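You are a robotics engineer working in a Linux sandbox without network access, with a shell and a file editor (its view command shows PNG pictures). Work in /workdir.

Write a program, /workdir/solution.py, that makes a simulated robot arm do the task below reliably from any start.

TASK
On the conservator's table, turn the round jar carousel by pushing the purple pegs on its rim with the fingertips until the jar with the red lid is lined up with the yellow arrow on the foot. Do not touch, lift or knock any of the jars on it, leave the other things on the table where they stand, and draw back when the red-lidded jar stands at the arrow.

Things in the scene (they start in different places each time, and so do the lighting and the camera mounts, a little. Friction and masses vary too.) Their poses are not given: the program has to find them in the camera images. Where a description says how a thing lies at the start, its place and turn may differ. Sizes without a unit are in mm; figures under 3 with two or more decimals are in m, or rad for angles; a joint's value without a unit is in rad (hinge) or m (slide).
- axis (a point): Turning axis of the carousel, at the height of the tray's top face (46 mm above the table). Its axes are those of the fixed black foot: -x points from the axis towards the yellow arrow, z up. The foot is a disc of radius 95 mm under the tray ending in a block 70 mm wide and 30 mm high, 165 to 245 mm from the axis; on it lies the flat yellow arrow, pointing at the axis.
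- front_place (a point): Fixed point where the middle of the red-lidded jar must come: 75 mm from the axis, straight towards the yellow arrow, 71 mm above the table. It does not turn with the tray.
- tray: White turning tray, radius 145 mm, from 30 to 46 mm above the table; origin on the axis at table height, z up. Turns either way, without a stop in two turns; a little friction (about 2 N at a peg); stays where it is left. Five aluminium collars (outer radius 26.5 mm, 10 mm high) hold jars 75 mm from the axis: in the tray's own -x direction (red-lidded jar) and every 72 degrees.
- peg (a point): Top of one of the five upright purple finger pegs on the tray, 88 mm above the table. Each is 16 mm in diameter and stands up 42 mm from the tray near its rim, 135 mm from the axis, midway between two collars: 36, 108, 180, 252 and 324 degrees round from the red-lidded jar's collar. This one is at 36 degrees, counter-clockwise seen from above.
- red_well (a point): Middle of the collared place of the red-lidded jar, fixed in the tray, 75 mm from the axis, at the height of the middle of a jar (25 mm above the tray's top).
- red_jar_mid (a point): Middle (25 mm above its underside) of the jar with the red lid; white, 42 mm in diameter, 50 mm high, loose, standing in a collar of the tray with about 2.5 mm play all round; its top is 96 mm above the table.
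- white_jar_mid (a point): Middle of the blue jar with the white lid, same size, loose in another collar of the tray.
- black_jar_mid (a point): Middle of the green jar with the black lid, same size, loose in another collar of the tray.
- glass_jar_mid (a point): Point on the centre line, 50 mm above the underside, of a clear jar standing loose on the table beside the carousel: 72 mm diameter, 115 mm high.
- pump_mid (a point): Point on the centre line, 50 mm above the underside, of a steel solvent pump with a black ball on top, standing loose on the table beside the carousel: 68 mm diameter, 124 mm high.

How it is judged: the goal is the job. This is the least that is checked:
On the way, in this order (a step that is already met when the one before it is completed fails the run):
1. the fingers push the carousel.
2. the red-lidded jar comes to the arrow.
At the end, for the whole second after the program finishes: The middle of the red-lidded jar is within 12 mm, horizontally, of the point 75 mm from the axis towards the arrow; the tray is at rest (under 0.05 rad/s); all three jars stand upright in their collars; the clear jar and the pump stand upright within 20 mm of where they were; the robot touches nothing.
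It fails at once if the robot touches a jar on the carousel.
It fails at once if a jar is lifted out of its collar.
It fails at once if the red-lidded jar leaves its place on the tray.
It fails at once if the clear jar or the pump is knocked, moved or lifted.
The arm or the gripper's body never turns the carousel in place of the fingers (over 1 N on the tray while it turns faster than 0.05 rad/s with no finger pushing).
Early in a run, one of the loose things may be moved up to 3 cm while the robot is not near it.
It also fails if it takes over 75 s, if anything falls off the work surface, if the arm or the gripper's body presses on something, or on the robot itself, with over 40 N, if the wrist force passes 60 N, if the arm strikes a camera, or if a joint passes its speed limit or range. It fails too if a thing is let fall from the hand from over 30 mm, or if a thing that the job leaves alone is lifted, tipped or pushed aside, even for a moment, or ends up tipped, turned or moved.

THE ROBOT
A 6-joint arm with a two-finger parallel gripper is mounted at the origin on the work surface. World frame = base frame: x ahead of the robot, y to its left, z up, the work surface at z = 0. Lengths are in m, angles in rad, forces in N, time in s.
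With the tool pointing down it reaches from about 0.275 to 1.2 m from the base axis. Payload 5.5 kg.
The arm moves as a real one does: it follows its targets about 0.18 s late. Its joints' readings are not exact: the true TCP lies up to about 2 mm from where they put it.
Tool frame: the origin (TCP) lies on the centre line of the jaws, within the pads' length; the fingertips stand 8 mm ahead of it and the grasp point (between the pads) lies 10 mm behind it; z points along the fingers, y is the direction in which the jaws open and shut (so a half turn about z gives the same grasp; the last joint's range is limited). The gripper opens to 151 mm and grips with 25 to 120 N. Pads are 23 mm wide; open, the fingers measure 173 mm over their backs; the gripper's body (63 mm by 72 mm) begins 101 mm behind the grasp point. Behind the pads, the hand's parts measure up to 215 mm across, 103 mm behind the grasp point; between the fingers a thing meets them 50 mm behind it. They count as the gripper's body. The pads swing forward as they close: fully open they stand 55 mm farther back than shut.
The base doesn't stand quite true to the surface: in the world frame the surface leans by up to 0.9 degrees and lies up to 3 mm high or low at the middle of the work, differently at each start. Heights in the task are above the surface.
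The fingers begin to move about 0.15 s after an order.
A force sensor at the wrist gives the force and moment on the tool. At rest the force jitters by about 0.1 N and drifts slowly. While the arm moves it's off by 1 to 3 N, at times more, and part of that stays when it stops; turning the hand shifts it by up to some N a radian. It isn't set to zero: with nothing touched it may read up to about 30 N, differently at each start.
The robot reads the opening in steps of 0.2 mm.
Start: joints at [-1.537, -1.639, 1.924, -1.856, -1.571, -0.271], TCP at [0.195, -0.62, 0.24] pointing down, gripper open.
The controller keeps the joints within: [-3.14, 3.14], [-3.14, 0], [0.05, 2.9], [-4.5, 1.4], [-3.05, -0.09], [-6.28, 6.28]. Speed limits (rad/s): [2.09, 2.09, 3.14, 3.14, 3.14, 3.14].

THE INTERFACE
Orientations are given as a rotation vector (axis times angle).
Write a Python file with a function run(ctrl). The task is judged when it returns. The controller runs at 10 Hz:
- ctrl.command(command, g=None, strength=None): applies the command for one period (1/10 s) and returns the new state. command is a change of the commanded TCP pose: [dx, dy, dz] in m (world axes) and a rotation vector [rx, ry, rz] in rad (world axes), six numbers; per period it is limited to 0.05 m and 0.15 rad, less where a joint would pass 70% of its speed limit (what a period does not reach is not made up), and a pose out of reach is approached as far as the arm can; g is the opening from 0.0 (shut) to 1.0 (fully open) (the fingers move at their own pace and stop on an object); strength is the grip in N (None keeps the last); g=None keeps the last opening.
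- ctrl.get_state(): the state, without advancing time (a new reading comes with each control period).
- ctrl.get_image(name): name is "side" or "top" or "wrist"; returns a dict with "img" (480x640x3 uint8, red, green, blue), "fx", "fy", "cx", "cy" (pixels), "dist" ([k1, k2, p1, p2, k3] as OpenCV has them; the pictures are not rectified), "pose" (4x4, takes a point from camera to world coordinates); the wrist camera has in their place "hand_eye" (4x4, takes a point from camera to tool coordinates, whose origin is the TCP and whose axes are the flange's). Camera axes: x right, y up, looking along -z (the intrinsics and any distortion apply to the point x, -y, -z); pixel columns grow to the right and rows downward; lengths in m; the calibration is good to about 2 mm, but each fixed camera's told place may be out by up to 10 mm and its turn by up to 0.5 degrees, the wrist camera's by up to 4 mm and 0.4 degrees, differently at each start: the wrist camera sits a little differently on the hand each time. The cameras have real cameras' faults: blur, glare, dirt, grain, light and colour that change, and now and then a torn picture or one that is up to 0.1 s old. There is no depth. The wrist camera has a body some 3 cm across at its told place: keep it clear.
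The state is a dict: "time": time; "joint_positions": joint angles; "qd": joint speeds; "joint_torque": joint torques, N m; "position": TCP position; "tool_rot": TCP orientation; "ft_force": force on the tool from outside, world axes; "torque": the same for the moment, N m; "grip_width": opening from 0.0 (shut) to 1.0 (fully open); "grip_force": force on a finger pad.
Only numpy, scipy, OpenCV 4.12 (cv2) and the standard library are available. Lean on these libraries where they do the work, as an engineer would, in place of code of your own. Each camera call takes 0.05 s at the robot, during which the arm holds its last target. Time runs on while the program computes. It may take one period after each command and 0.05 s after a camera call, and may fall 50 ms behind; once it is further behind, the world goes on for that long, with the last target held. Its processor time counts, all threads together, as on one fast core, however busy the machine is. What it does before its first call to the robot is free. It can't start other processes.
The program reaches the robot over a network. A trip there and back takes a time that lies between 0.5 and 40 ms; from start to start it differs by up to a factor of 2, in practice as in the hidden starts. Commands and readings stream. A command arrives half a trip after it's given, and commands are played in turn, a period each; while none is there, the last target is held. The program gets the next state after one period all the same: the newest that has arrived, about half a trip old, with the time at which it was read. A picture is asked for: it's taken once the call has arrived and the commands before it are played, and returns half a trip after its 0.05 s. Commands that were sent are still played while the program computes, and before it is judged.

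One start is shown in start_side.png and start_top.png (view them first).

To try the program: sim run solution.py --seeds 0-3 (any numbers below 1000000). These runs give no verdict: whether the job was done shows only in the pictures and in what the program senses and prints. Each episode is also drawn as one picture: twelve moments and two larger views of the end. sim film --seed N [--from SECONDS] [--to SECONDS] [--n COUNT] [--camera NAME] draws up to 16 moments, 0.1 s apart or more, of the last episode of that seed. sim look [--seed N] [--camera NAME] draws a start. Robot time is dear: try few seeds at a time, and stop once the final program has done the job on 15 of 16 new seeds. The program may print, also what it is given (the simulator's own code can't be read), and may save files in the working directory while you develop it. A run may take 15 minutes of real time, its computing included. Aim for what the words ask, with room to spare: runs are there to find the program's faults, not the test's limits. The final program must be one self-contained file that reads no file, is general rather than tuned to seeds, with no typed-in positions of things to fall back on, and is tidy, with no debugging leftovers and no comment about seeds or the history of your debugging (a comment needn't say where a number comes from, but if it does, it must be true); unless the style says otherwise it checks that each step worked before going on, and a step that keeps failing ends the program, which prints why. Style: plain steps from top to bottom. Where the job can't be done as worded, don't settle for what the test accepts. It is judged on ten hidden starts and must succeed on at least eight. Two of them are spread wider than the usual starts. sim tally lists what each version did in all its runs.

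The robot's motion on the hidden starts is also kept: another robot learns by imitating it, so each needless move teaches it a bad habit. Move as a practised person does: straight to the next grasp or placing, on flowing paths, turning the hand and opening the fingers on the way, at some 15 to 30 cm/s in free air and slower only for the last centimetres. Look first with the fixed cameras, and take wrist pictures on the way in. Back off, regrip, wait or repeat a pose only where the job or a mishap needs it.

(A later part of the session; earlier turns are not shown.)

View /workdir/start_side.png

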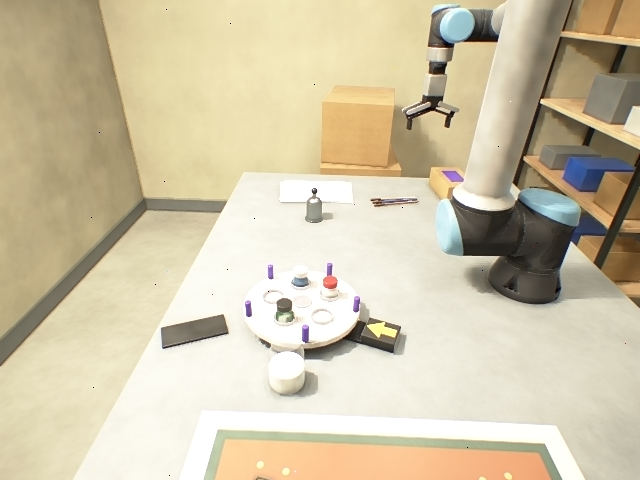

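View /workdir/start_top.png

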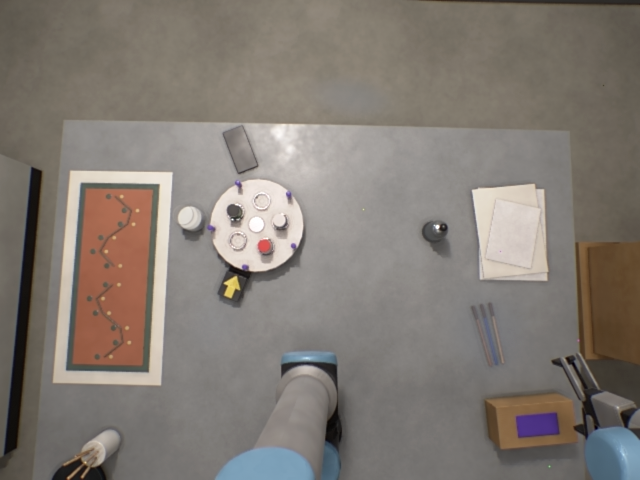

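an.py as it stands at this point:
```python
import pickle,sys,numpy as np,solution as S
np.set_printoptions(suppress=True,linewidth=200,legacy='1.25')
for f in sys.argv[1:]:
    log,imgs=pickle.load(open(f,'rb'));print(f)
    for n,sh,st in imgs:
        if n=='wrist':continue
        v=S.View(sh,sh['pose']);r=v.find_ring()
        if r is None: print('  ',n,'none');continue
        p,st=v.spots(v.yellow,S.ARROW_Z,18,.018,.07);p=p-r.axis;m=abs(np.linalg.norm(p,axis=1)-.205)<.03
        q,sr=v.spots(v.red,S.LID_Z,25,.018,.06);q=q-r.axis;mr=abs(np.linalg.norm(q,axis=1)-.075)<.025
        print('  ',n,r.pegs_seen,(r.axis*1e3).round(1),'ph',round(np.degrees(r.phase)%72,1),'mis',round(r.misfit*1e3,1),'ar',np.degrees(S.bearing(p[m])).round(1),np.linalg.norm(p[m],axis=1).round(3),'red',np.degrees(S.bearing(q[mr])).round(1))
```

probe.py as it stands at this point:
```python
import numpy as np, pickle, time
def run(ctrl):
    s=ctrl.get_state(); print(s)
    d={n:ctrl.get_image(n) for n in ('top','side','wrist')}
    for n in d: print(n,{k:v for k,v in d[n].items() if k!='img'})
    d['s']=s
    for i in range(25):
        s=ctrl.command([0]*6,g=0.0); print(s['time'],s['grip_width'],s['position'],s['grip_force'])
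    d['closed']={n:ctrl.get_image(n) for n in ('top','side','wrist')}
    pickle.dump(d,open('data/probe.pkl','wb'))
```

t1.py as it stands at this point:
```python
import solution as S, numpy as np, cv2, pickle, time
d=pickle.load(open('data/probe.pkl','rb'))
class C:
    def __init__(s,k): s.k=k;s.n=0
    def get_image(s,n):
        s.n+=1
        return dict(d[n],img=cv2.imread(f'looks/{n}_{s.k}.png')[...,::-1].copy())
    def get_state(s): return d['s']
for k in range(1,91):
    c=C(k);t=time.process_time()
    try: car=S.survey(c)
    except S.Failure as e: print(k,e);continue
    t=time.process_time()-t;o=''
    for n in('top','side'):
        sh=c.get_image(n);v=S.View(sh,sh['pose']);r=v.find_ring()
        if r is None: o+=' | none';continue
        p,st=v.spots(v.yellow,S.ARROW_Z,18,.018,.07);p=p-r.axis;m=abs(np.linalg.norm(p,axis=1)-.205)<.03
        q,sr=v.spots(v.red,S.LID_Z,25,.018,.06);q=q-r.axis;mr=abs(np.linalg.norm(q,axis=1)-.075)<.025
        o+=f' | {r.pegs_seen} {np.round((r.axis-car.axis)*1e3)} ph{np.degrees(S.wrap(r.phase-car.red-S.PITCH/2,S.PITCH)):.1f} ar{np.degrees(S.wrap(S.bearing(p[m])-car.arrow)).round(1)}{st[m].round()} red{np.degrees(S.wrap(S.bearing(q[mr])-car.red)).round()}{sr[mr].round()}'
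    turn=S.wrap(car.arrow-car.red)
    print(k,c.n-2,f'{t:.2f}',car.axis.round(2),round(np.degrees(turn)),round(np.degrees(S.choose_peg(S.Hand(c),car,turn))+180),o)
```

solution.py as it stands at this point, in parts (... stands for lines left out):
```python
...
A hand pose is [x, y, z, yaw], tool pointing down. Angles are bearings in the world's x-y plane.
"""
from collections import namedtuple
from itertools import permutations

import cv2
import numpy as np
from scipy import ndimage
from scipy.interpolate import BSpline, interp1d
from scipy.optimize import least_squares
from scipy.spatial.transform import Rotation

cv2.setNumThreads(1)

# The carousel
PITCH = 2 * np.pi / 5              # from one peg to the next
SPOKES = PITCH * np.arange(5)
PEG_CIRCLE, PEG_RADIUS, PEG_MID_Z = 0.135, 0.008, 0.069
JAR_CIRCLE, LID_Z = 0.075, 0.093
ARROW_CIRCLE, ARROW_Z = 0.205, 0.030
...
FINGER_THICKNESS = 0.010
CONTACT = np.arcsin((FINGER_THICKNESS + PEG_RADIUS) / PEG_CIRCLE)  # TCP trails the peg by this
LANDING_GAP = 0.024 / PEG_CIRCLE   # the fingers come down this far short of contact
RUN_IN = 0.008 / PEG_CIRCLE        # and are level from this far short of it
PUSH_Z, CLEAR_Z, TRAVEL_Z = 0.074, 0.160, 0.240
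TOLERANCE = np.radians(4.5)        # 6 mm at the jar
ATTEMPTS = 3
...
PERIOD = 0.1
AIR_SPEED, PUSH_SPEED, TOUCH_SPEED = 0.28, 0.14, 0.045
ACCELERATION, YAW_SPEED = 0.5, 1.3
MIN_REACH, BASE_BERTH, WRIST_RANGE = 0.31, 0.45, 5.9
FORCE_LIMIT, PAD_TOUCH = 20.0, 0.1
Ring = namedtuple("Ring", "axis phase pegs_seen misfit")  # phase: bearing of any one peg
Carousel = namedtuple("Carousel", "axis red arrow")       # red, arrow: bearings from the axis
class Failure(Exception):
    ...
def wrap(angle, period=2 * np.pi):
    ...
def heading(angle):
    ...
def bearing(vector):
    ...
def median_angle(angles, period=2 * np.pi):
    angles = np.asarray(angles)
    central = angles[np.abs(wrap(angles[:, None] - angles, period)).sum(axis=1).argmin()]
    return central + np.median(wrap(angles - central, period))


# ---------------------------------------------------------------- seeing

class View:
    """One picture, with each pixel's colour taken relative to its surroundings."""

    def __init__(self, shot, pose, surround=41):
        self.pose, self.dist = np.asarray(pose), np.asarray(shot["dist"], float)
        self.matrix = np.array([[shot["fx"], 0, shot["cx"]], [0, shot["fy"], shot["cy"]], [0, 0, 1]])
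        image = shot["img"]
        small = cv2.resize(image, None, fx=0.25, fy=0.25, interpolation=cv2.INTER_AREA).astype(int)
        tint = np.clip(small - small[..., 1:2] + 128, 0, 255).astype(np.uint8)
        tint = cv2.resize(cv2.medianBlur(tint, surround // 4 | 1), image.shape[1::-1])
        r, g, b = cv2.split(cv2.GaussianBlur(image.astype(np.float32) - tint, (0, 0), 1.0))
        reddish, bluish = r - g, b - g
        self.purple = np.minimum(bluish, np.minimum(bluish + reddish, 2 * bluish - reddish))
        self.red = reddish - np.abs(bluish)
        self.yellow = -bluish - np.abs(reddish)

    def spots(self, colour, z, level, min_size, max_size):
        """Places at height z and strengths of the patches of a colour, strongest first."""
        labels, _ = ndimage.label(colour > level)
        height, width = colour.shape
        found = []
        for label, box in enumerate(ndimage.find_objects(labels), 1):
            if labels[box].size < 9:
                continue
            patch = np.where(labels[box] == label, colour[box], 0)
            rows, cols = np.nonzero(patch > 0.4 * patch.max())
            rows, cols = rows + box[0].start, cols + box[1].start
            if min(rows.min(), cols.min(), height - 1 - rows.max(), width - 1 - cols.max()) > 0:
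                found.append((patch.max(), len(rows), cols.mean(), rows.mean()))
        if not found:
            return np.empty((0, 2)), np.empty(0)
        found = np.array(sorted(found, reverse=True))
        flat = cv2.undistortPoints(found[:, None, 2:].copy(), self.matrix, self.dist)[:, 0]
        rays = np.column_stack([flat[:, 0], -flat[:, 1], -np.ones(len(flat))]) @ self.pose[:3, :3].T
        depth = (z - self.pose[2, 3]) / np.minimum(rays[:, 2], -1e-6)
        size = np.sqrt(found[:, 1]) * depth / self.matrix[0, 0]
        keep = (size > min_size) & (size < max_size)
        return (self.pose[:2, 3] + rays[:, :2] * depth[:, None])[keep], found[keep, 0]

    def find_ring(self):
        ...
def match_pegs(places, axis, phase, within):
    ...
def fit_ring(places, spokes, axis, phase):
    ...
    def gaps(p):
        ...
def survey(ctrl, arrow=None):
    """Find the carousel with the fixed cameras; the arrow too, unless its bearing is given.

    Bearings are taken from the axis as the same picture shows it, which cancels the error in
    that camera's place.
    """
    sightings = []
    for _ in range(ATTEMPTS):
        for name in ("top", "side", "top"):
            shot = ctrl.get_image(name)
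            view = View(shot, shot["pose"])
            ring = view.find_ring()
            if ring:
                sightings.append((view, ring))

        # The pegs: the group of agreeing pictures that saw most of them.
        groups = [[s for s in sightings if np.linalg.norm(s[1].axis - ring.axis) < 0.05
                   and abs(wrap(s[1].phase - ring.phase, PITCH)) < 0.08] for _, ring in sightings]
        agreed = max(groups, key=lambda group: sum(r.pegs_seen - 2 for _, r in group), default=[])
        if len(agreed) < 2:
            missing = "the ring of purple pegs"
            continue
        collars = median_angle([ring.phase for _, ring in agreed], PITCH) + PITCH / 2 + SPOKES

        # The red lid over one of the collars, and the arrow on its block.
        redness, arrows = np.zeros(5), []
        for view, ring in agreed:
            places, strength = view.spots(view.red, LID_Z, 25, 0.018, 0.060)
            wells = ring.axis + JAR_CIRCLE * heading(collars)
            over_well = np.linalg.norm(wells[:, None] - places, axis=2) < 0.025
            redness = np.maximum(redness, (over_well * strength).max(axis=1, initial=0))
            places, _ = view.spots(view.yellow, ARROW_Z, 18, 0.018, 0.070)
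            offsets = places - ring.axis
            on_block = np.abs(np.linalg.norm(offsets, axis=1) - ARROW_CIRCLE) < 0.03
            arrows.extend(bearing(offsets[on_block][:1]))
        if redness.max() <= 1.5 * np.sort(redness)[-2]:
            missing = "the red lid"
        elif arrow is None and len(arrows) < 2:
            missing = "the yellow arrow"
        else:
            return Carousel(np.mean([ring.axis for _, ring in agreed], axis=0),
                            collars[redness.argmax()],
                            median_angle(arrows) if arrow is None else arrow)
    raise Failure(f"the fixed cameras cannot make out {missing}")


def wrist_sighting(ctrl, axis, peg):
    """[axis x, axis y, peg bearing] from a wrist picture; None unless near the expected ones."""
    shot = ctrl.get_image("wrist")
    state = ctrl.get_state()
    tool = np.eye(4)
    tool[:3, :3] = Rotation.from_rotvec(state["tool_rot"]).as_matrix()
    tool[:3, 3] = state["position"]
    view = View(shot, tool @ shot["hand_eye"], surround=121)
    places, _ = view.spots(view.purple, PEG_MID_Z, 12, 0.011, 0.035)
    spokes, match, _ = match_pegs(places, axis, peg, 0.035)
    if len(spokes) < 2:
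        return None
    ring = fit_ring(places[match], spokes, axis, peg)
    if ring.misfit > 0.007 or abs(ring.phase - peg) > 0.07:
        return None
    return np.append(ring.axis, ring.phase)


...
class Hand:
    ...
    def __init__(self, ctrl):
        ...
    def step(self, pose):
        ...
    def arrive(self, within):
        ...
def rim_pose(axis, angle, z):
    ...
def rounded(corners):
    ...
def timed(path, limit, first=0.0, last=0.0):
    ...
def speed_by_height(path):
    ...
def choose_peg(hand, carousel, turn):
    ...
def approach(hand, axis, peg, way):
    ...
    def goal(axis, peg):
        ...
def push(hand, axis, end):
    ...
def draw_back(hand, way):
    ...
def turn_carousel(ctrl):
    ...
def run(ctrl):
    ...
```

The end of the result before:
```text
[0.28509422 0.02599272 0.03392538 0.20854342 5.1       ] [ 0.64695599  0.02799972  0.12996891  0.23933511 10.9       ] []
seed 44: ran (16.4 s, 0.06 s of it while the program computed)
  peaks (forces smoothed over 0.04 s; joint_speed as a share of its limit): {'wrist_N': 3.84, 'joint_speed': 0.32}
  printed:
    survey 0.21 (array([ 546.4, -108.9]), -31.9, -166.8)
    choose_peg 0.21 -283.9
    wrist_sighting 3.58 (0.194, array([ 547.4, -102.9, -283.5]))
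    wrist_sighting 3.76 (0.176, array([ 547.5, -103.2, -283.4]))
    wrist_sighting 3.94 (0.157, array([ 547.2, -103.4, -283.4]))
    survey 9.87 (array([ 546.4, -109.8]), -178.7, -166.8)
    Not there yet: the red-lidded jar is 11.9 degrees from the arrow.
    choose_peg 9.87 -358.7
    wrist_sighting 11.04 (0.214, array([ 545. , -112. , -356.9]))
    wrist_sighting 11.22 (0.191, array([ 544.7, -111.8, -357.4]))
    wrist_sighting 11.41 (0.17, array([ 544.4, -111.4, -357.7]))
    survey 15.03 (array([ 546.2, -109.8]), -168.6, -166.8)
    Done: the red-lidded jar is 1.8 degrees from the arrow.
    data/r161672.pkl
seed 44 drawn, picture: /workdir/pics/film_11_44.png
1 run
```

```bash
cd /workdir; sim run solution.py --seeds 1000-1007 | tee o1.txt
cat > ends.py <<'E'
import sys,cv2,numpy as np
T=[]
for f in sys.argv[1:]:
    i=cv2.imread(f);a=np.vstack([i[0:225,0:300],i[450:675,900:1200]])
    T.append(cv2.resize(np.hstack([a,i[675:]]),None,fx=.66,fy=.66,interpolation=cv2.INTER_AREA))
cv2.imwrite('m.png',np.vstack([np.hstack(T[k:k+2]) for k in range(0,len(T),2)]))
E
python3 ends.py $(grep -o '/workdir/pics/.*png' o1.txt)
```

View /workdir/m.png

```text
seed 1000: ran (10.52 s)
  peaks (forces smoothed over 0.04 s; joint_speed as a share of its limit): {'wrist_N': 3.47, 'joint_speed': 0.45}
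  printed:
    Done: the red-lidded jar is 1.3 degrees from the arrow.
seed 1001: ran (2.11 s)
  peaks (forces smoothed over 0.04 s; joint_speed as a share of its limit): {'wrist_N': 0.06, 'joint_speed': 0.0}
  printed:
    Stopped: the fixed cameras cannot make out the red lid.
seed 1002: ran (9.54 s)
  peaks (forces smoothed over 0.04 s; joint_speed as a share of its limit): {'wrist_N': 3.33, 'joint_speed': 0.42}
  printed:
    Done: the red-lidded jar is 0.9 degrees from the arrow.
seed 1003: ran (11.92 s)
  peaks (forces smoothed over 0.04 s; joint_speed as a share of its limit): {'wrist_N': 3.53, 'joint_speed': 0.42}
  printed:
    Done: the red-lidded jar is 1.1 degrees from the arrow.
seed 1004: ran (11.37 s)
  peaks (forces smoothed over 0.04 s; joint_speed as a share of its limit): {'wrist_N': 3.55, 'joint_speed': 0.43}
  printed:
    Done: the red-lidded jar is 0.1 degrees from the arrow.
seed 1005: ran (11.25 s)
  peaks (forces smoothed over 0.04 s; joint_speed as a share of its limit): {'wrist_N': 3.55, 'joint_speed': 0.44}
  printed:
    Done: the red-lidded jar is 0.5 degrees from the arrow.
seed 1006: ran (10.82 s)
  peaks (forces smoothed over 0.04 s; joint_speed as a share of its limit): {'wrist_N': 3.91, 'joint_speed': 0.45}
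  printed:
    Done: the red-lidded jar is 0.8 degrees from the arrow.
seed 1007: ran (10.47 s)
  peaks (forces smoothed over 0.04 s; joint_speed as a share of its limit): {'wrist_N': 3.73, 'joint_speed': 0.42}
  printed:
    Done: the red-lidded jar is 1.7 degrees from the arrow.
seed 1000 drawn, picture: /workdir/pics/film_19_1000.png
seed 1002 drawn, picture: /workdir/pics/film_19_1002.png
seed 1003 drawn, picture: /workdir/pics/film_19_1003.png
seed 1004 drawn, picture: /workdir/pics/film_19_1004.png
seed 1005 drawn, picture: /workdir/pics/film_19_1005.png
seed 1006 drawn, picture: /workdir/pics/film_19_1006.png
seed 1007 drawn, picture: /workdir/pics/film_19_1007.png
8 run
Traceback (most recent call last):
  File "/workdir/ends.py", line 6, in <module>
    cv2.imwrite('m.png',np.vstack([np.hstack(T[k:k+2]) for k in range(0,len(T),2)]))
                        ~~~~~~~~~^^^^^^^^^^^^^^^^^^^^^^^^^^^^^^^^^^^^^^^^^^^^^^^^^^
ValueError: all the input array dimensions except for the concatenation axis must match exactly, but along dimension 1, the array at index 0 has size 1980 and the array at index 3 has size 990
```

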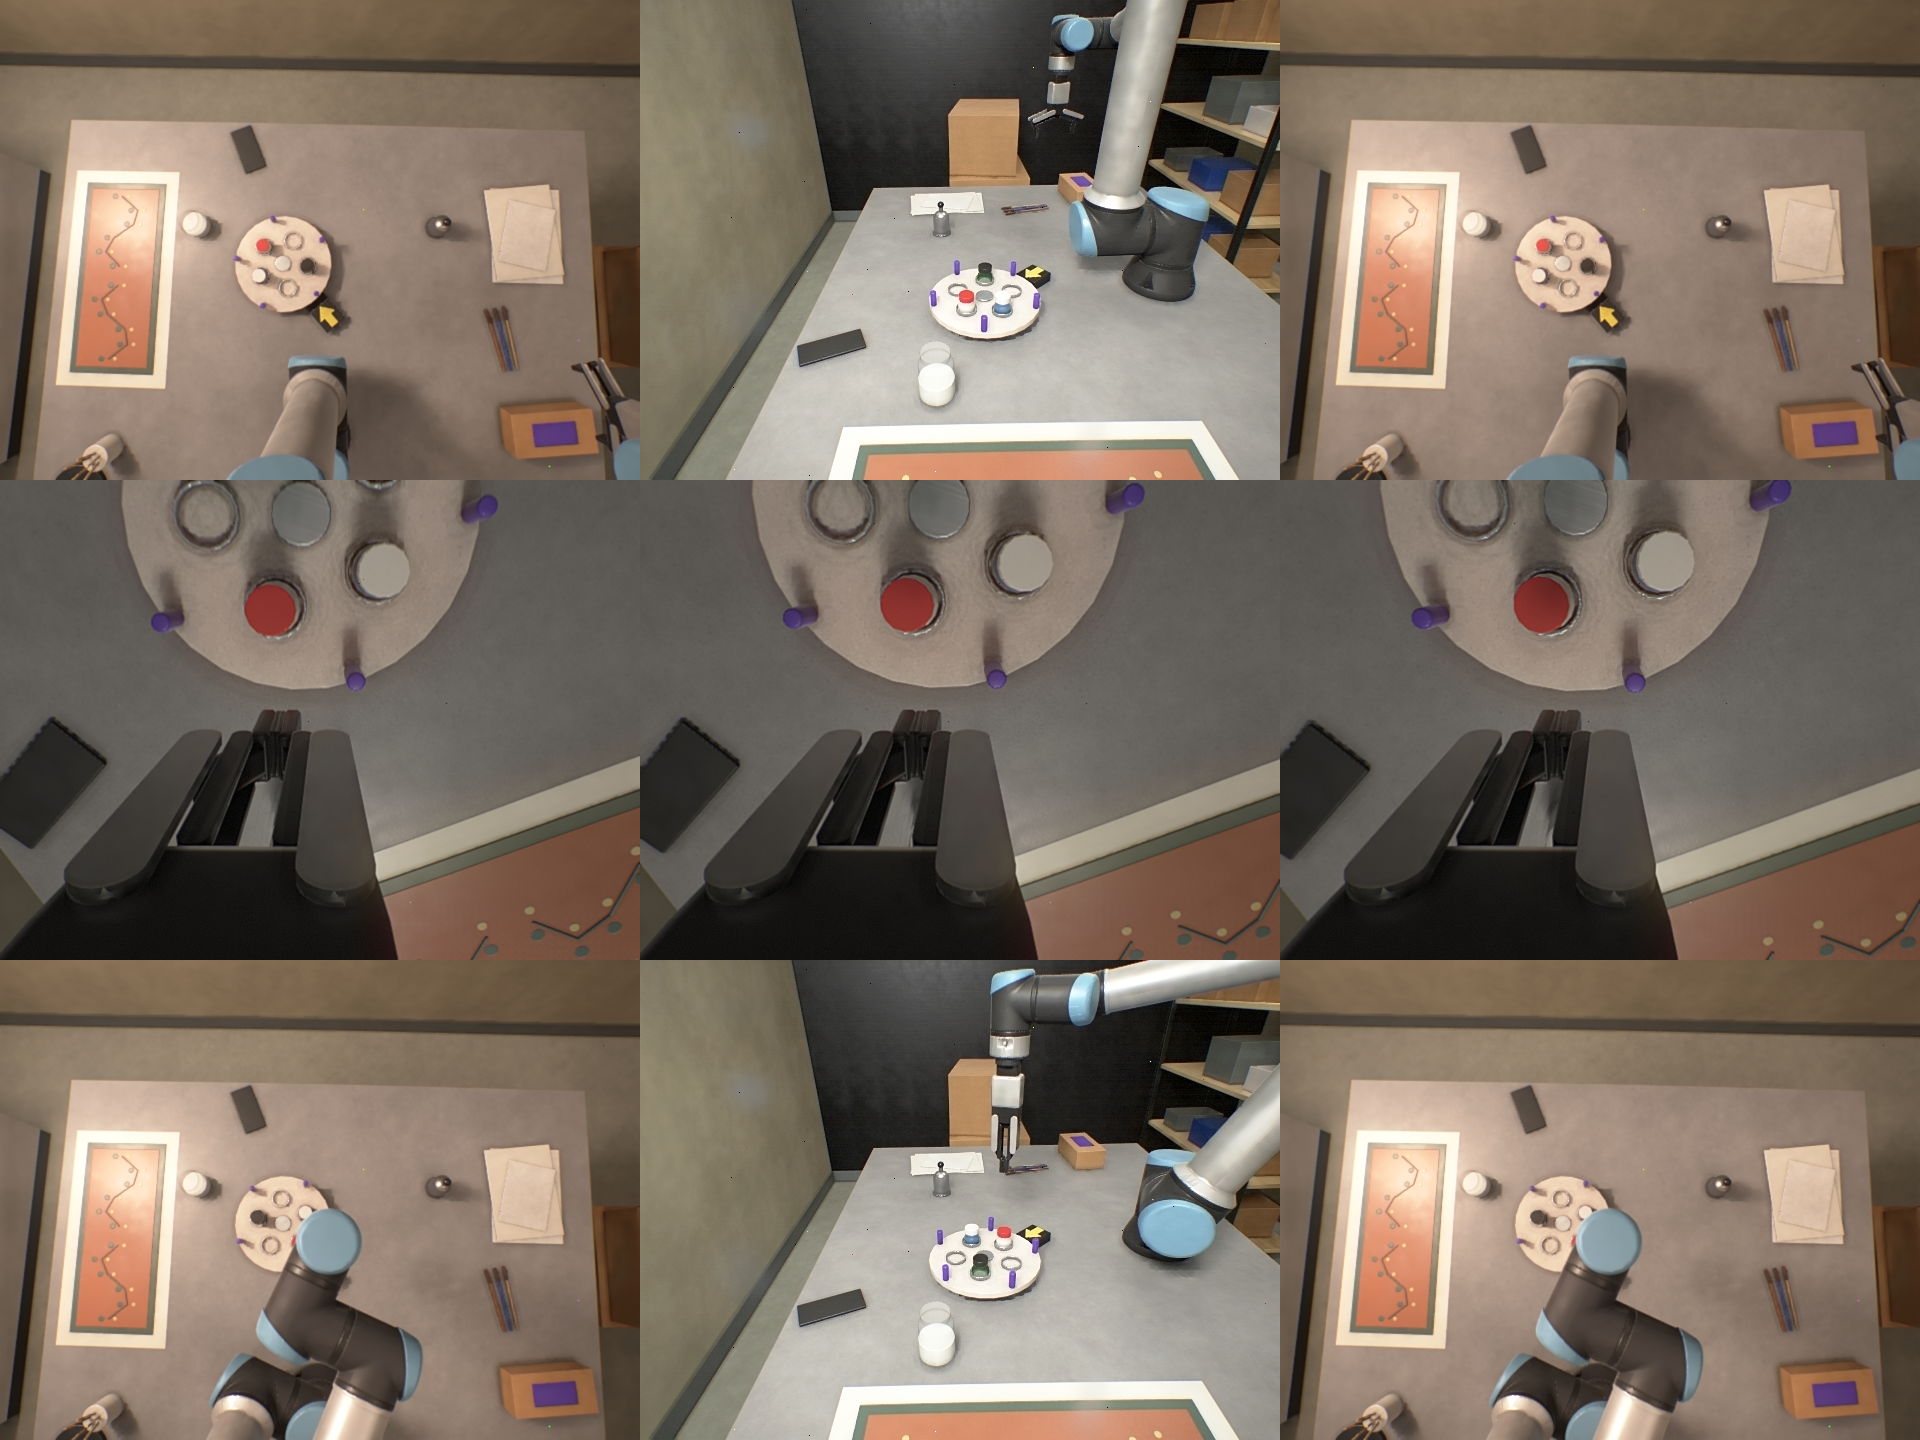

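```bash
cd /workdir; cat solution.py tail.py > dev.py; sim run dev.py --seeds 1001 | tee o.txt; f=$(grep -o 'data/r.*pkl' o.txt); python3 an.py $f; python3 - $f <<'E'
import sys,pickle,cv2,numpy as np,solution as S
log,imgs=pickle.load(open(sys.argv[1],'rb'));R=[]
for n,sh,_ in imgs[:2]:
    v=S.View(sh,sh['pose'])
    R.append(np.hstack([sh['img'],np.clip(np.dstack([v.red,v.yellow,v.purple])*3,0,255).astype(np.uint8)]))
cv2.imwrite('m.png',cv2.resize(np.vstack(R)[...,::-1],None,fx=1.5,fy=1.5))
E
```

View /workdir/m.png

```text
seed 1001: ran (2.11 s)
  peaks (forces smoothed over 0.04 s; joint_speed as a share of its limit): {'wrist_N': 0.06, 'joint_speed': 0.0}
  printed:
    Stopped: the fixed cameras cannot make out the red lid.
    data/r237921.pkl
1 run
data/r237921.pkl
   top 5 [ 479.2 -221.5] ph 67.8 mis 1.9 ar [-180.] [0.207] red []
   side none
   top 5 [ 479.1 -221.5] ph 67.8 mis 1.7 ar [-180.] [0.207] red []
   top 5 [ 479.4 -221.3] ph 67.8 mis 1.7 ar [-179.9] [0.207] red []
   side 3 [786.7 420.7] ph 51.8 mis 13.3 ar [] [] red []
   top 5 [ 479.1 -221.4] ph 67.7 mis 1.9 ar [-179.9] [0.207] red []
   top 5 [ 479.3 -221.5] ph 67.8 mis 1.6 ar [-180.] [0.207] red []
   side none
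   top 5 [ 479.3 -221.5] ph 67.7 mis 1.8 ar [-180.] [0.207] red []
```

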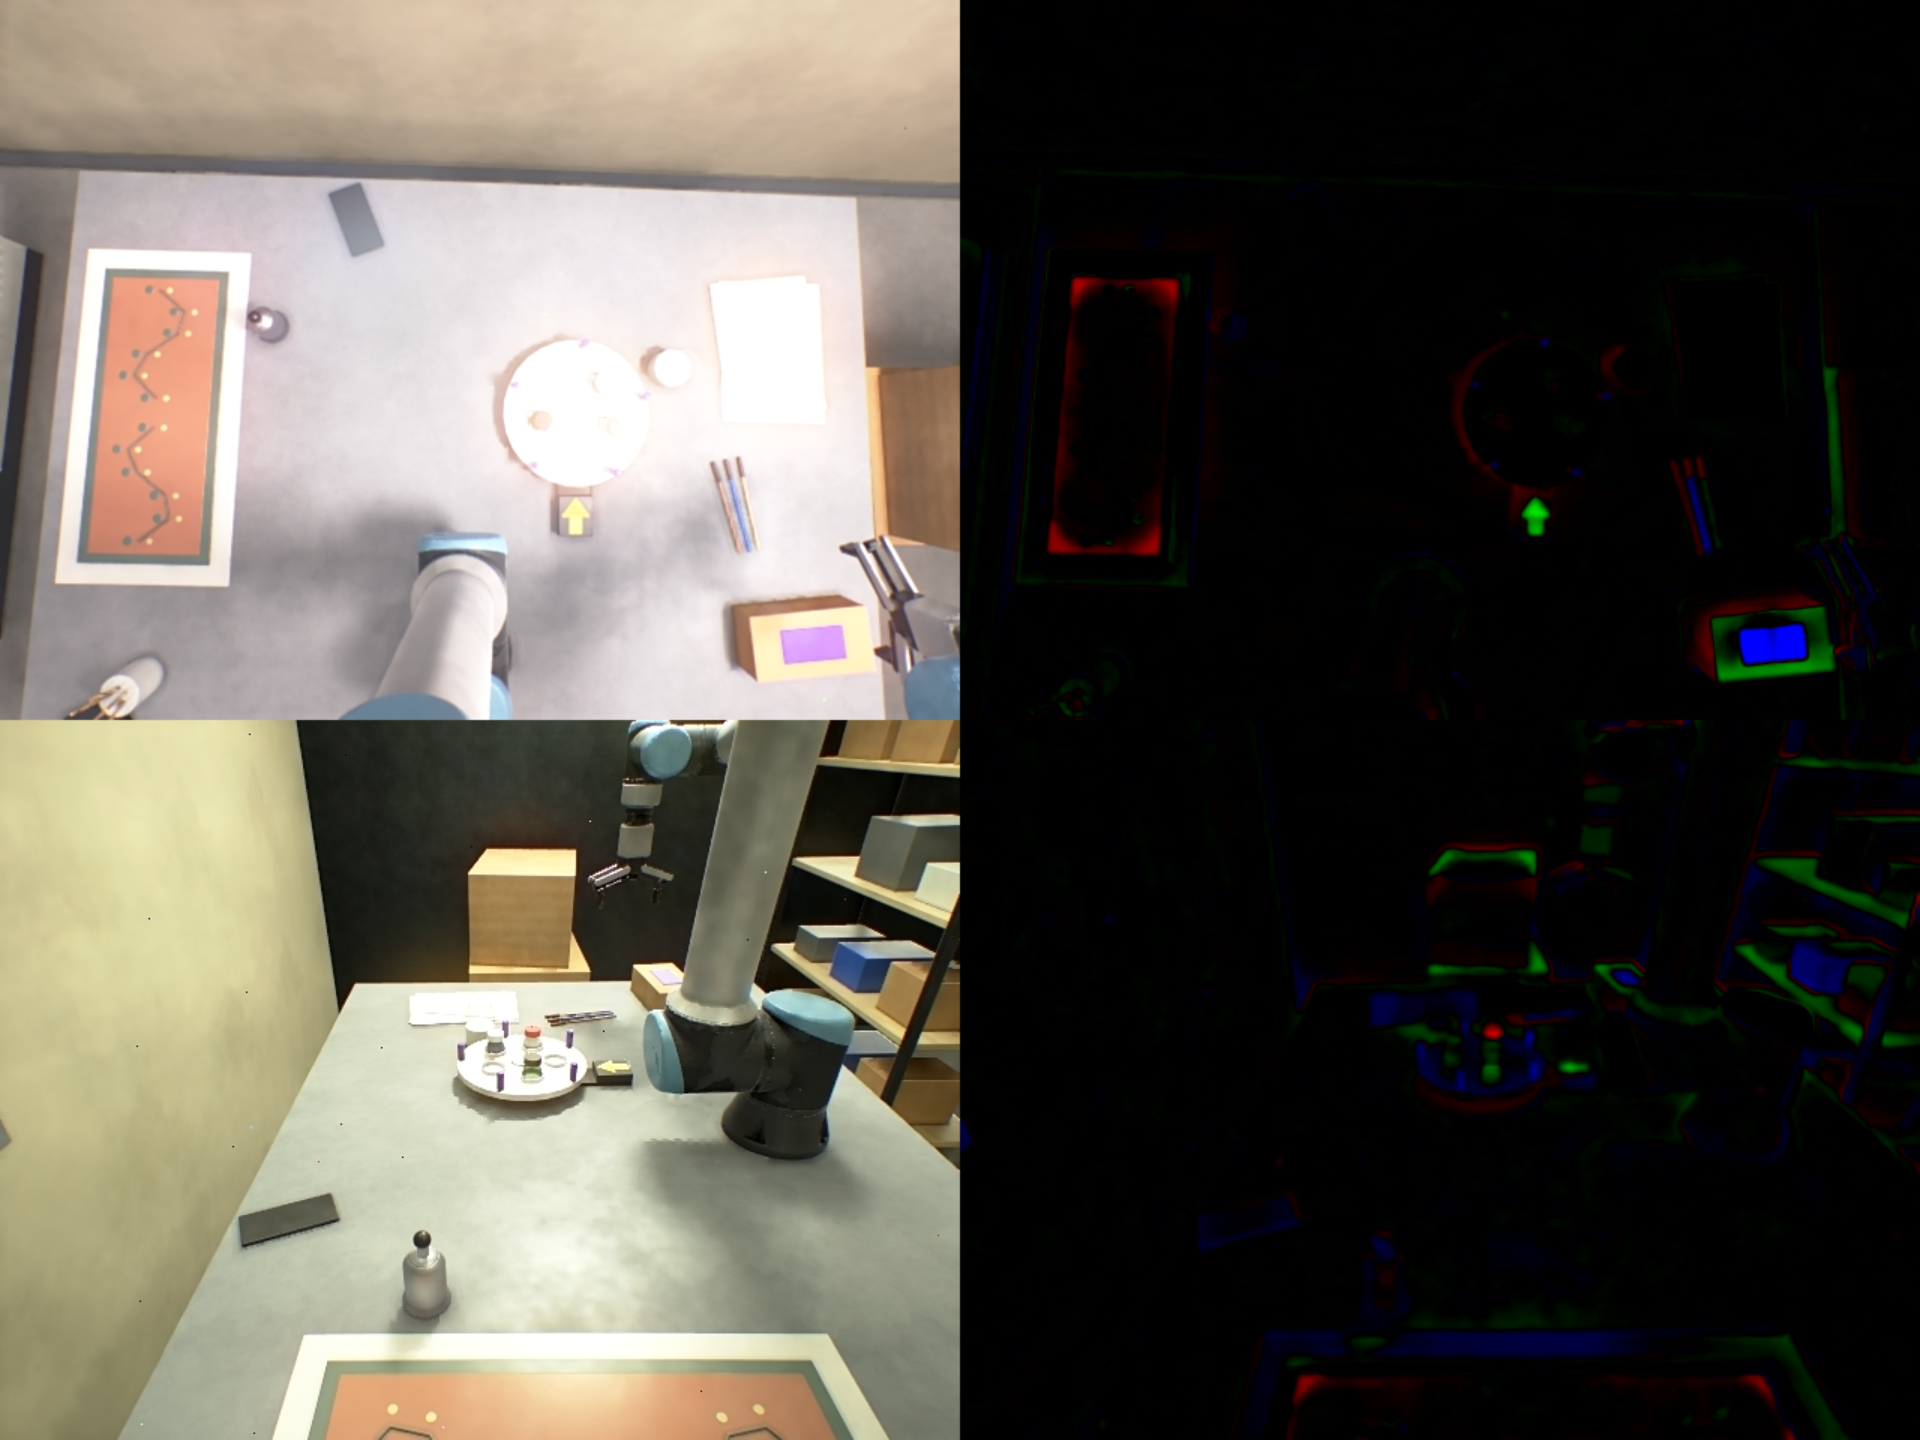

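```bash
cd /workdir; cp solution.py old.py; python3 - <<'E'
s=open('solution.py').read()
def between(a,b,new):
    global s
    i=s.index(a);j=s.index(b,i);s=s[:i]+new+s[j:]
between("        r, g, b = cv2.split(","        reddish, bluish",'''        relative = image.astype(np.float32) - tint
        relative[cv2.inRange(image, (240, 240, 240), (255, 255, 255)) > 0] = 0   # burnt out
        r, g, b = cv2.split(cv2.GaussianBlur(relative, (0, 0), 1.0))
''')
between("        labels, _ = ndimage.label","        if not found:",'''        found = patches(colour, level)
''')
s=s.replace('''class View:''','''def patches(colour, faintest):
    """(peak, area, column, row) of each patch wholly in view, cut at about half its own peak."""
    found, level, floor, top = [], faintest, faintest, colour.max()
    while floor < top:
        mask = (colour > level).astype(np.uint8)
        _, labels, boxes, middles = cv2.connectedComponentsWithStats(mask)
        for label in np.flatnonzero(boxes[1:, cv2.CC_STAT_AREA] >= 6) + 1:
            x, y, w, h, area = boxes[label]
            box = np.s_[y:y + h, x:x + w]
            peak = colour[box][labels[box] == label].max()
            margin = min(x, y, colour.shape[1] - x - w, colour.shape[0] - y - h)
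            if floor < peak <= 2.3 * level and margin > 0:
                found.append((peak, area, *middles[label]))
        level, floor = 1.4 * level, 2.3 * level
    return found


class View:''').replace("from scipy import ndimage\n","")
between("    sightings = []\n    for _ in range(ATTEMPTS)","    raise Failure(f\"the fixed",'''    views, rings = [], {}
    for _ in range(ATTEMPTS):
        for name in ("top", "side", "top"):
            shot = ctrl.get_image(name)
            views.append(View(shot, shot["pose"]))
            ring = views[-1].find_ring()
            if ring:
                rings[views[-1]] = ring

        # The pegs: the group of agreeing pictures that saw most of them.
        groups = [{view: ring for view, ring in rings.items()
                   if np.linalg.norm(ring.axis - other.axis) < 0.05
                   and abs(wrap(ring.phase - other.phase, PITCH)) < 0.08}
                  for other in rings.values()]
        agreed = max(groups, key=lambda g: sum((r.pegs_seen - 2) ** 2 for r in g.values()),
                     default={})
        if len(agreed) < 2:
            missing = "the ring of purple pegs"
            continue
        axis = np.mean([ring.axis for ring in agreed.values()], axis=0)
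        collars = median_angle([ring.phase for ring in agreed.values()], PITCH) + PITCH / 2 + SPOKES

        # The red lid over one of the collars, and the arrow on its block, in any picture.
        redness, arrows, rough_arrows = np.zeros(5), [], []
        for view in views:
            middle, slack = (agreed[view].axis, 0.025) if view in agreed else (axis, 0.04)
            places, strength = view.spots(view.red, LID_Z, 20, 0.018, 0.060)
            wells = middle + JAR_CIRCLE * heading(collars)
            over_well = np.linalg.norm(wells[:, None] - places, axis=2) < slack
            redness = np.maximum(redness, (over_well * strength).max(axis=1, initial=0))
            offsets = view.spots(view.yellow, ARROW_Z, 18, 0.018, 0.070)[0] - middle
            on_block = np.abs(np.linalg.norm(offsets, axis=1) - ARROW_CIRCLE) < slack
            (arrows if view in agreed else rough_arrows).extend(bearing(offsets[on_block][:1]))
        if len(arrows) < 2:
            arrows += rough_arrows
        if redness.max() <= max(35, 1.4 * np.sort(redness)[-2]):
            missing = "the red lid"
        elif arrow is None and len(arrows) < 2:
            missing = "the yellow arrow"
        else:
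            return Carousel(axis, collars[redness.argmax()],
                            median_angle(arrows) if arrow is None else arrow)
''')
open('solution.py','w').write(s)
E
python3 an.py data/r237921.pkl
for s in $(seq 91 240); do for c in top side; do p=$(sim look --seed $s --camera $c | awk '{print $2}'); mv $p looks/${c}_$s.png; done; done
cat > t3.py <<'E'
import solution as S, old as O, numpy as np, cv2, pickle
np.set_printoptions(legacy='1.25')
d=pickle.load(open('data/probe.pkl','rb'))
class C:
    def __init__(s,k,only=None): s.k=k;s.n=0;s.only=only
    def get_image(s,n):
        s.n+=1;i=cv2.imread(f'looks/{n}_{s.k}.png')[...,::-1].copy()
        return dict(d[n],img=i if s.only in(None,n) else i*0)
def go(M,c):
    try: r=M.survey(c);return round(float(np.degrees(S.wrap(r.arrow-r.red))),1)
    except M.Failure as e: return str(e)[34:]
for k in range(1,241):
    r=[go(S,C(k)),go(S,C(k,'top')),go(S,C(k,'side')),go(O,C(k))]
    if any(isinstance(x,str) for x in r) or np.any(abs(S.wrap(np.array(r)-r[0],360))>[1,1,7,1.5]): print(k,r)
E
python3 t3.py
```

```text
data/r237921.pkl
   top 5 [ 479.2 -220.9] ph 67.7 mis 1.9 ar [-179.9] [0.207] red []
   side 5 [ 491.7 -213.4] ph 68.7 mis 10.7 ar [-178.3] [0.205] red [-116.]
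   top 5 [ 479.3 -220.7] ph 67.8 mis 1.3 ar [-179.9] [0.207] red []
   top 5 [ 479.5 -220.9] ph 67.8 mis 2.6 ar [-179.9] [0.207] red []
   side 5 [ 491.8 -213.3] ph 68.8 mis 13.0 ar [-178.6  -53.3] [0.205 0.235] red [-115.8]
   top 5 [ 479.3 -220.8] ph 67.8 mis 2.1 ar [-179.9] [0.207] red []
   top 5 [ 479.3 -221. ] ph 67.8 mis 2.4 ar [-180.] [0.207] red []
   side 5 [ 491.8 -212.9] ph 68.8 mis 11.3 ar [-178.5  -54.1] [0.206 0.227] red [-116.3]
   top 5 [ 479.4 -220.8] ph 67.7 mis 2.0 ar [-179.9] [0.207] red []
102 [161.8, 161.8, 'the red lid', 161.8]
104 [-155.6, -155.6, 'the yellow arrow', -155.7]
115 [-82.8, -154.8, -154.9, -154.7]
134 [135.7, 135.7, 'the red lid', 135.6]
217 [120.2, 120.2, 'the yellow arrow', 120.1]
219 ['the red lid', -88.4, -89.1, -88.6]
```

```bash
cd /workdir; python3 - <<'E'
import solution as S,numpy as np,cv2,pickle
np.set_printoptions(suppress=True,precision=3)
d=pickle.load(open('data/probe.pkl','rb'));R=[]
for k in (115,219,102,134):
    row=[]
    for n in('top','side'):
        i=cv2.imread(f'looks/{n}_{k}.png')[...,::-1].copy();v=S.View(dict(d[n],img=i),d[n]['pose']);r=v.find_ring()
        p,s=v.spots(v.red,S.LID_Z,20,.018,.06);m=np.linalg.norm(p-r.axis,axis=1)<.15
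        print(k,n,r,p[m]-r.axis,s[m]);row.append(i[150:380,130:490])
    R.append(np.hstack(row))
cv2.imwrite('m.png',np.vstack([np.hstack(R[:2]),np.hstack(R[2:])])[...,::-1])
E
```

View /workdir/m.png

```text
115 top Ring(axis=array([0.572, 0.068]), phase=np.float64(0.40977014346649915), pegs_seen=5, misfit=np.float64(0.005434592101654437)) [[ 0.075 -0.018]] [35.85]
115 side Ring(axis=array([0.543, 0.022]), phase=np.float64(0.4512900785311835), pegs_seen=3, misfit=np.float64(0.00622845670331984)) [[ 0.071 -0.01 ]] [141.875]
219 top Ring(axis=array([ 0.569, -0.093]), phase=np.float64(-1.5057918182605534), pegs_seen=5, misfit=np.float64(0.0031623761885240798)) [[ 0.047 -0.057]] [129.939]
219 side Ring(axis=array([ 0.593, -0.039]), phase=np.float64(-0.21314087317888747), pegs_seen=5, misfit=np.float64(0.007478895762509763)) [[ 0.048 -0.047]] [111.269]
102 top Ring(axis=array([ 0.5  , -0.078]), phase=np.float64(-4.703882366854948), pegs_seen=5, misfit=np.float64(0.0006014006995261612)) [[ 0.07  -0.021]] [99.59]
102 side Ring(axis=array([ 0.53 , -0.108]), phase=np.float64(-4.672731802205462), pegs_seen=5, misfit=np.float64(0.00936592943429039)) [[0.072 0.008]] [68.12]
134 top Ring(axis=array([0.553, 0.086]), phase=np.float64(-0.901197122251953), pegs_seen=5, misfit=np.float64(0.002785838426156678)) [[0.041 0.062]] [95.618]
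134 side Ring(axis=array([0.572, 0.04 ]), phase=np.float64(-4.63368982806222), pegs_seen=5, misfit=np.float64(0.009615157825102319)) [] []
```

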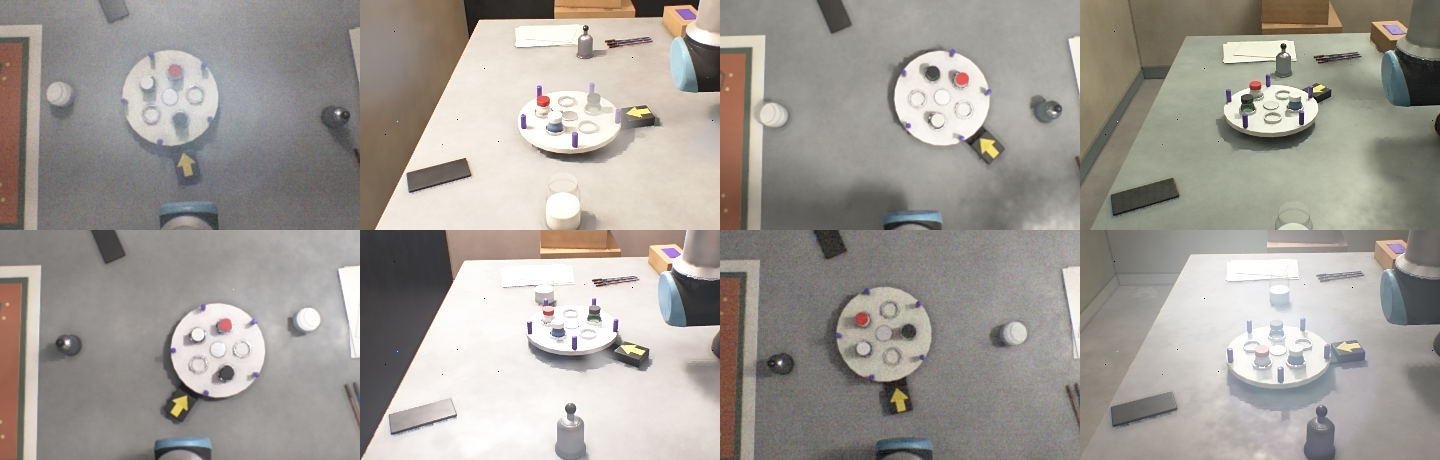

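```bash
cd /workdir; sed -i 's/other.axis) < 0.05/other.axis) < 0.08/; s/max(35, 1.4/max(30, 1.4/' solution.py; python3 t3.py
python3 - <<'E'
import solution as S,old as O,numpy as np,pickle,glob,time
np.set_printoptions(suppress=True,precision=1)
for f in glob.glob('data/r*.pkl'):
    log,imgs=pickle.load(open(f,'rb'))
    class C:
        i=0
        def get_image(s,n): s.i+=1;return imgs[s.i-1][1]
        def get_state(s): return imgs[s.i-1][2]
    c=C();car=S.survey(c);o=[]
    for k in (3,4,5):
        if imgs[k][0]!='wrist':continue
        c.i=k;t=time.process_time();a=S.wrist_sighting(c,car.axis,car.red+S.PITCH/2);t=time.process_time()-t
        c.i=k;b=O.wrist_sighting(c,car.axis,car.red+S.PITCH/2)
        o+=[None if a is None else (a-b)*[1e3,1e3,57],round(t*1e3)]
    print(f,*o)
E
sim run solution.py --seeds 1001
```

```text
102 [161.8, 161.8, 'the red lid', 161.8]
104 [-155.6, -155.6, 'the yellow arrow', -155.7]
134 [135.7, 135.7, 'the red lid', 135.6]
217 [120.2, 120.2, 'the yellow arrow', 120.1]
data/r947904.pkl [-1.7  0.6  0.3] 30 [-2.   0.5  0.3] 29 [-1.8  0.9  0.2] 29
data/r421469.pkl [-0.2  0.5  0.1] 30 [-0.2  0.9  0.1] 29 [-0.2  0.2  0. ] 28
data/r237921.pkl
data/r378461.pkl None 31 None 29 None 20
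data/r213506.pkl [0. 0. 0.] 18 [0.1 0.1 0.1] 25 [0.1 0.  0. ] 25
data/r69231.pkl [ 0.4 -0.1 -0. ] 21 [ 0.4 -0.  -0. ] 19 [ 2.1 -0.6  0.5] 19
data/r873805.pkl [-0.2  0.  -0. ] 29 [-0.2  0.1 -0. ] 28 [-0.2  0.1 -0. ] 25
data/r859119.pkl [0.8 0.9 0.1] 24 [0.1 0.5 0. ] 19 [2.7 1.7 0.5] 20
data/r161672.pkl [1.2 0.  0.2] 24 [1.  0.1 0.2] 22 [1.2 0.1 0.2] 22
data/r656181.pkl [-2.2  1.   0.3] 32 [-2.7  1.   0.3] 29 [-1.2 -0.3  0.1] 27
data/r459092.pkl [-0.7  0.2  0.1] 25 [-1.  -0.6 -0. ] 22 [-1.  -0.2  0.1] 24
seed 1001: ran (9.12 s)
  peaks (forces smoothed over 0.04 s; joint_speed as a share of its limit): {'wrist_N': 3.53, 'joint_speed': 0.42}
  printed:
    Done: the red-lidded jar is 1.1 degrees from the arrow.
seed 1001 drawn, picture: /workdir/pics/film_21_1001.png
1 run
```

```bash
cd /workdir; python3 - <<'E'
import solution as S,old as O,numpy as np,pickle,cv2
from scipy.spatial.transform import Rotation as Ro
np.set_printoptions(suppress=True,precision=3)
R=[]
for f in('378461','656181'):
  log,imgs=pickle.load(open(f'data/r{f}.pkl','rb'))
  _,sh,st=imgs[4];T=np.eye(4);T[:3,:3]=Ro.from_rotvec(st['tool_rot']).as_matrix();T[:3,3]=st['position']
  for M in(O,S):
    v=M.View(sh,T@sh['hand_eye'],121);print(v.spots(v.purple,.069,12,.011,.035))
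  print(np.array(S.patches(v.purple,12))[-8:])
  R.append(np.hstack([sh['img'],np.dstack([np.clip(v.purple*4,0,255).astype(np.uint8)]*3)])[:280])
cv2.imwrite('m.png',np.vstack(R)[...,::-1])
E
```

View /workdir/m.png

```text
(array([[0.338, 0.073],
       [0.487, 0.006],
       [0.361, 0.235]]), array([64.365, 62.243, 60.111]))
(array([[0.338, 0.072],
       [0.487, 0.005],
       [0.358, 0.239]]), array([64.365, 62.243, 60.111]))
[[ 60.111 412.     99.728  24.791]
 [ 62.243 464.    448.457 138.81 ]
 [ 64.365 288.    247.84  208.028]]
(array([[ 0.499,  0.007],
       [ 0.655, -0.017],
       [ 0.475,  0.161],
       [ 0.522,  0.103],
       [ 0.586,  0.047],
       [ 0.594,  0.079]]), array([106.909, 104.497,  97.037,  30.799,  28.855,  26.36 ]))
(array([[ 0.496,  0.006],
       [ 0.655, -0.017],
       [ 0.47 ,  0.165]]), array([106.909, 104.497,  97.037]))
[[ 14.105  13.    336.923 156.615]
 [ 13.94  164.    180.043 186.543]
 [ 16.067  20.    185.    372.   ]
 [ 28.86  200.    194.165  69.195]
 [ 28.855 162.    314.148 102.049]
 [ 97.037 483.     80.389  24.12 ]
 [104.497 536.    436.03  141.933]
 [106.909 303.    230.264 210.455]]
```

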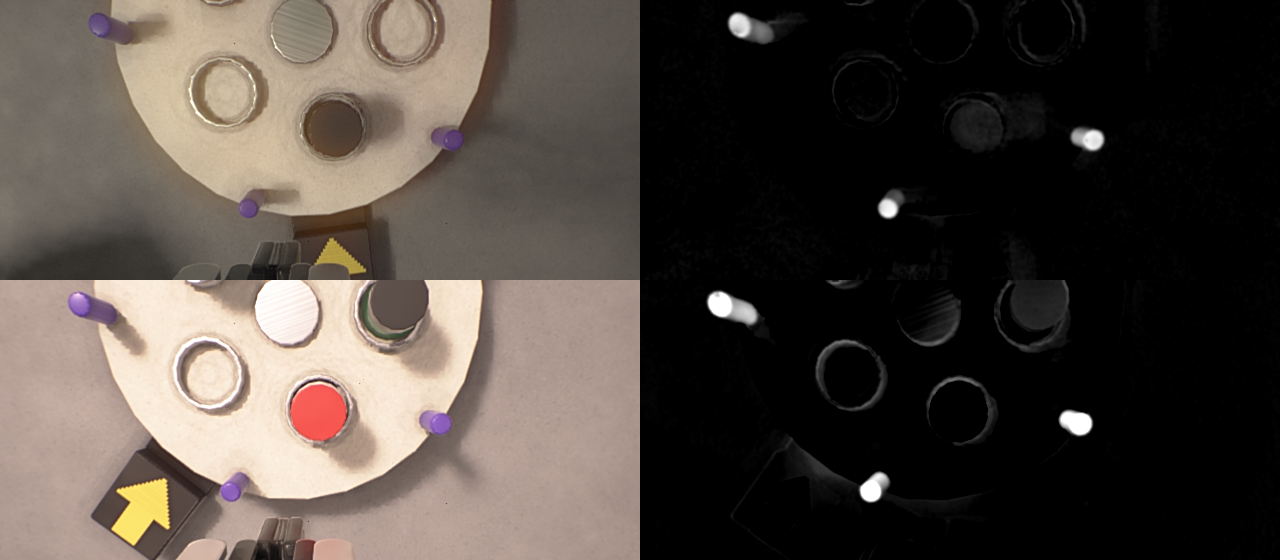

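```bash
cd /workdir; python3 - <<'E'
s=open('solution.py').read()
s=s.replace('''    ring = fit_ring(places[match], spokes, axis, peg)
    if ring.misfit > 0.007 or abs''','''    # An error in height scales the scene about the point below the camera; peg spacing shows it.
    scale = pdist(PEG_CIRCLE * heading(spokes)).sum() / pdist(places[match]).sum()
    nadir = view.pose[:2, 3]
    ring = fit_ring(nadir + scale * (places[match] - nadir), spokes, axis, peg)
    if abs(scale - 1) > 0.12 or ring.misfit > 0.007 or abs''')
s=s.replace("from scipy.spatial.transform","from scipy.spatial.distance import pdist\nfrom scipy.spatial.transform")
open('solution.py','w').write(s)
E
python3 - <<'E'
import solution as S,old as O,numpy as np,pickle,glob
np.set_printoptions(suppress=True,precision=1,linewidth=200)
L=[];pd=S.pdist;S.pdist=lambda x:(L.append(pd(x).sum()),pd(x))[1]
fr=S.fit_ring;M=[];S.fit_ring=lambda *a:(M.append(fr(*a)),M[-1])[1]
for f in glob.glob('data/r*.pkl'):
    log,imgs=pickle.load(open(f,'rb'))
    class C:
        i=0
        def get_image(s,n): s.i+=1;return imgs[s.i-1][1]
        def get_state(s): return imgs[s.i-1][2]
    c=C();car=S.survey(c);o=[]
    for k in (3,4,5):
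        if imgs[k][0]!='wrist':continue
        c.i=k;a=S.wrist_sighting(c,car.axis,car.red+S.PITCH/2)
        o+=[None if a is None else (a[:2]-car.axis)*1e3,f's{L[-2]/L[-1]:.3f} m{M[-1].misfit*1e3:.1f}']
    print(f,*o)
E
```

```text
data/r947904.pkl [1.8 0.6] s0.973 m0.8 [ 2.  -1.8] s0.971 m0.8 [ 2.3 -2.4] s0.979 m0.9
data/r421469.pkl [-10.   -2.4] s0.977 m0.7 [-11.7  -4.6] s0.979 m0.8 [-11.4  -4.6] s0.978 m1.1
data/r237921.pkl
data/r378461.pkl [ 1.9 -1.5] s0.964 m1.3 [ 2.7 -4.6] s0.960 m1.6 [ 2.7 -5. ] s0.964 m1.5
data/r213506.pkl [-0.4  4. ] s0.977 m1.7 [-0.3  2.1] s0.973 m1.7 [-0.3  1.5] s0.974 m1.7
data/r69231.pkl [-2.9  0.8] s0.988 m0.7 [-3.6 -0.6] s0.993 m0.6 [-4.3 -0.9] s0.990 m0.0
data/r873805.pkl [-3.9 -8.6] s0.988 m0.6 [ -4.1 -10.9] s0.990 m0.4 [ -4.1 -10.8] s0.987 m0.8
data/r859119.pkl [ 8.7 -1.8] s1.010 m1.0 [ 6.4 -5.8] s0.995 m0.0 [ 8.  -6.4] s0.970 m0.0
data/r161672.pkl [0.3 6.7] s0.972 m0.6 [0.2 6.7] s0.974 m0.9 [0.4 6.6] s0.977 m0.7
data/r656181.pkl [-7.   1.5] s0.989 m0.6 [-7.7  0.6] s0.987 m0.7 [-7. -1.] s1.002 m2.2
data/r459092.pkl [0.8 1.2] s1.023 m1.7 [ 0.5 -3. ] s0.994 m1.9 [ 0.7 -3.2] s1.011 m1.9
```

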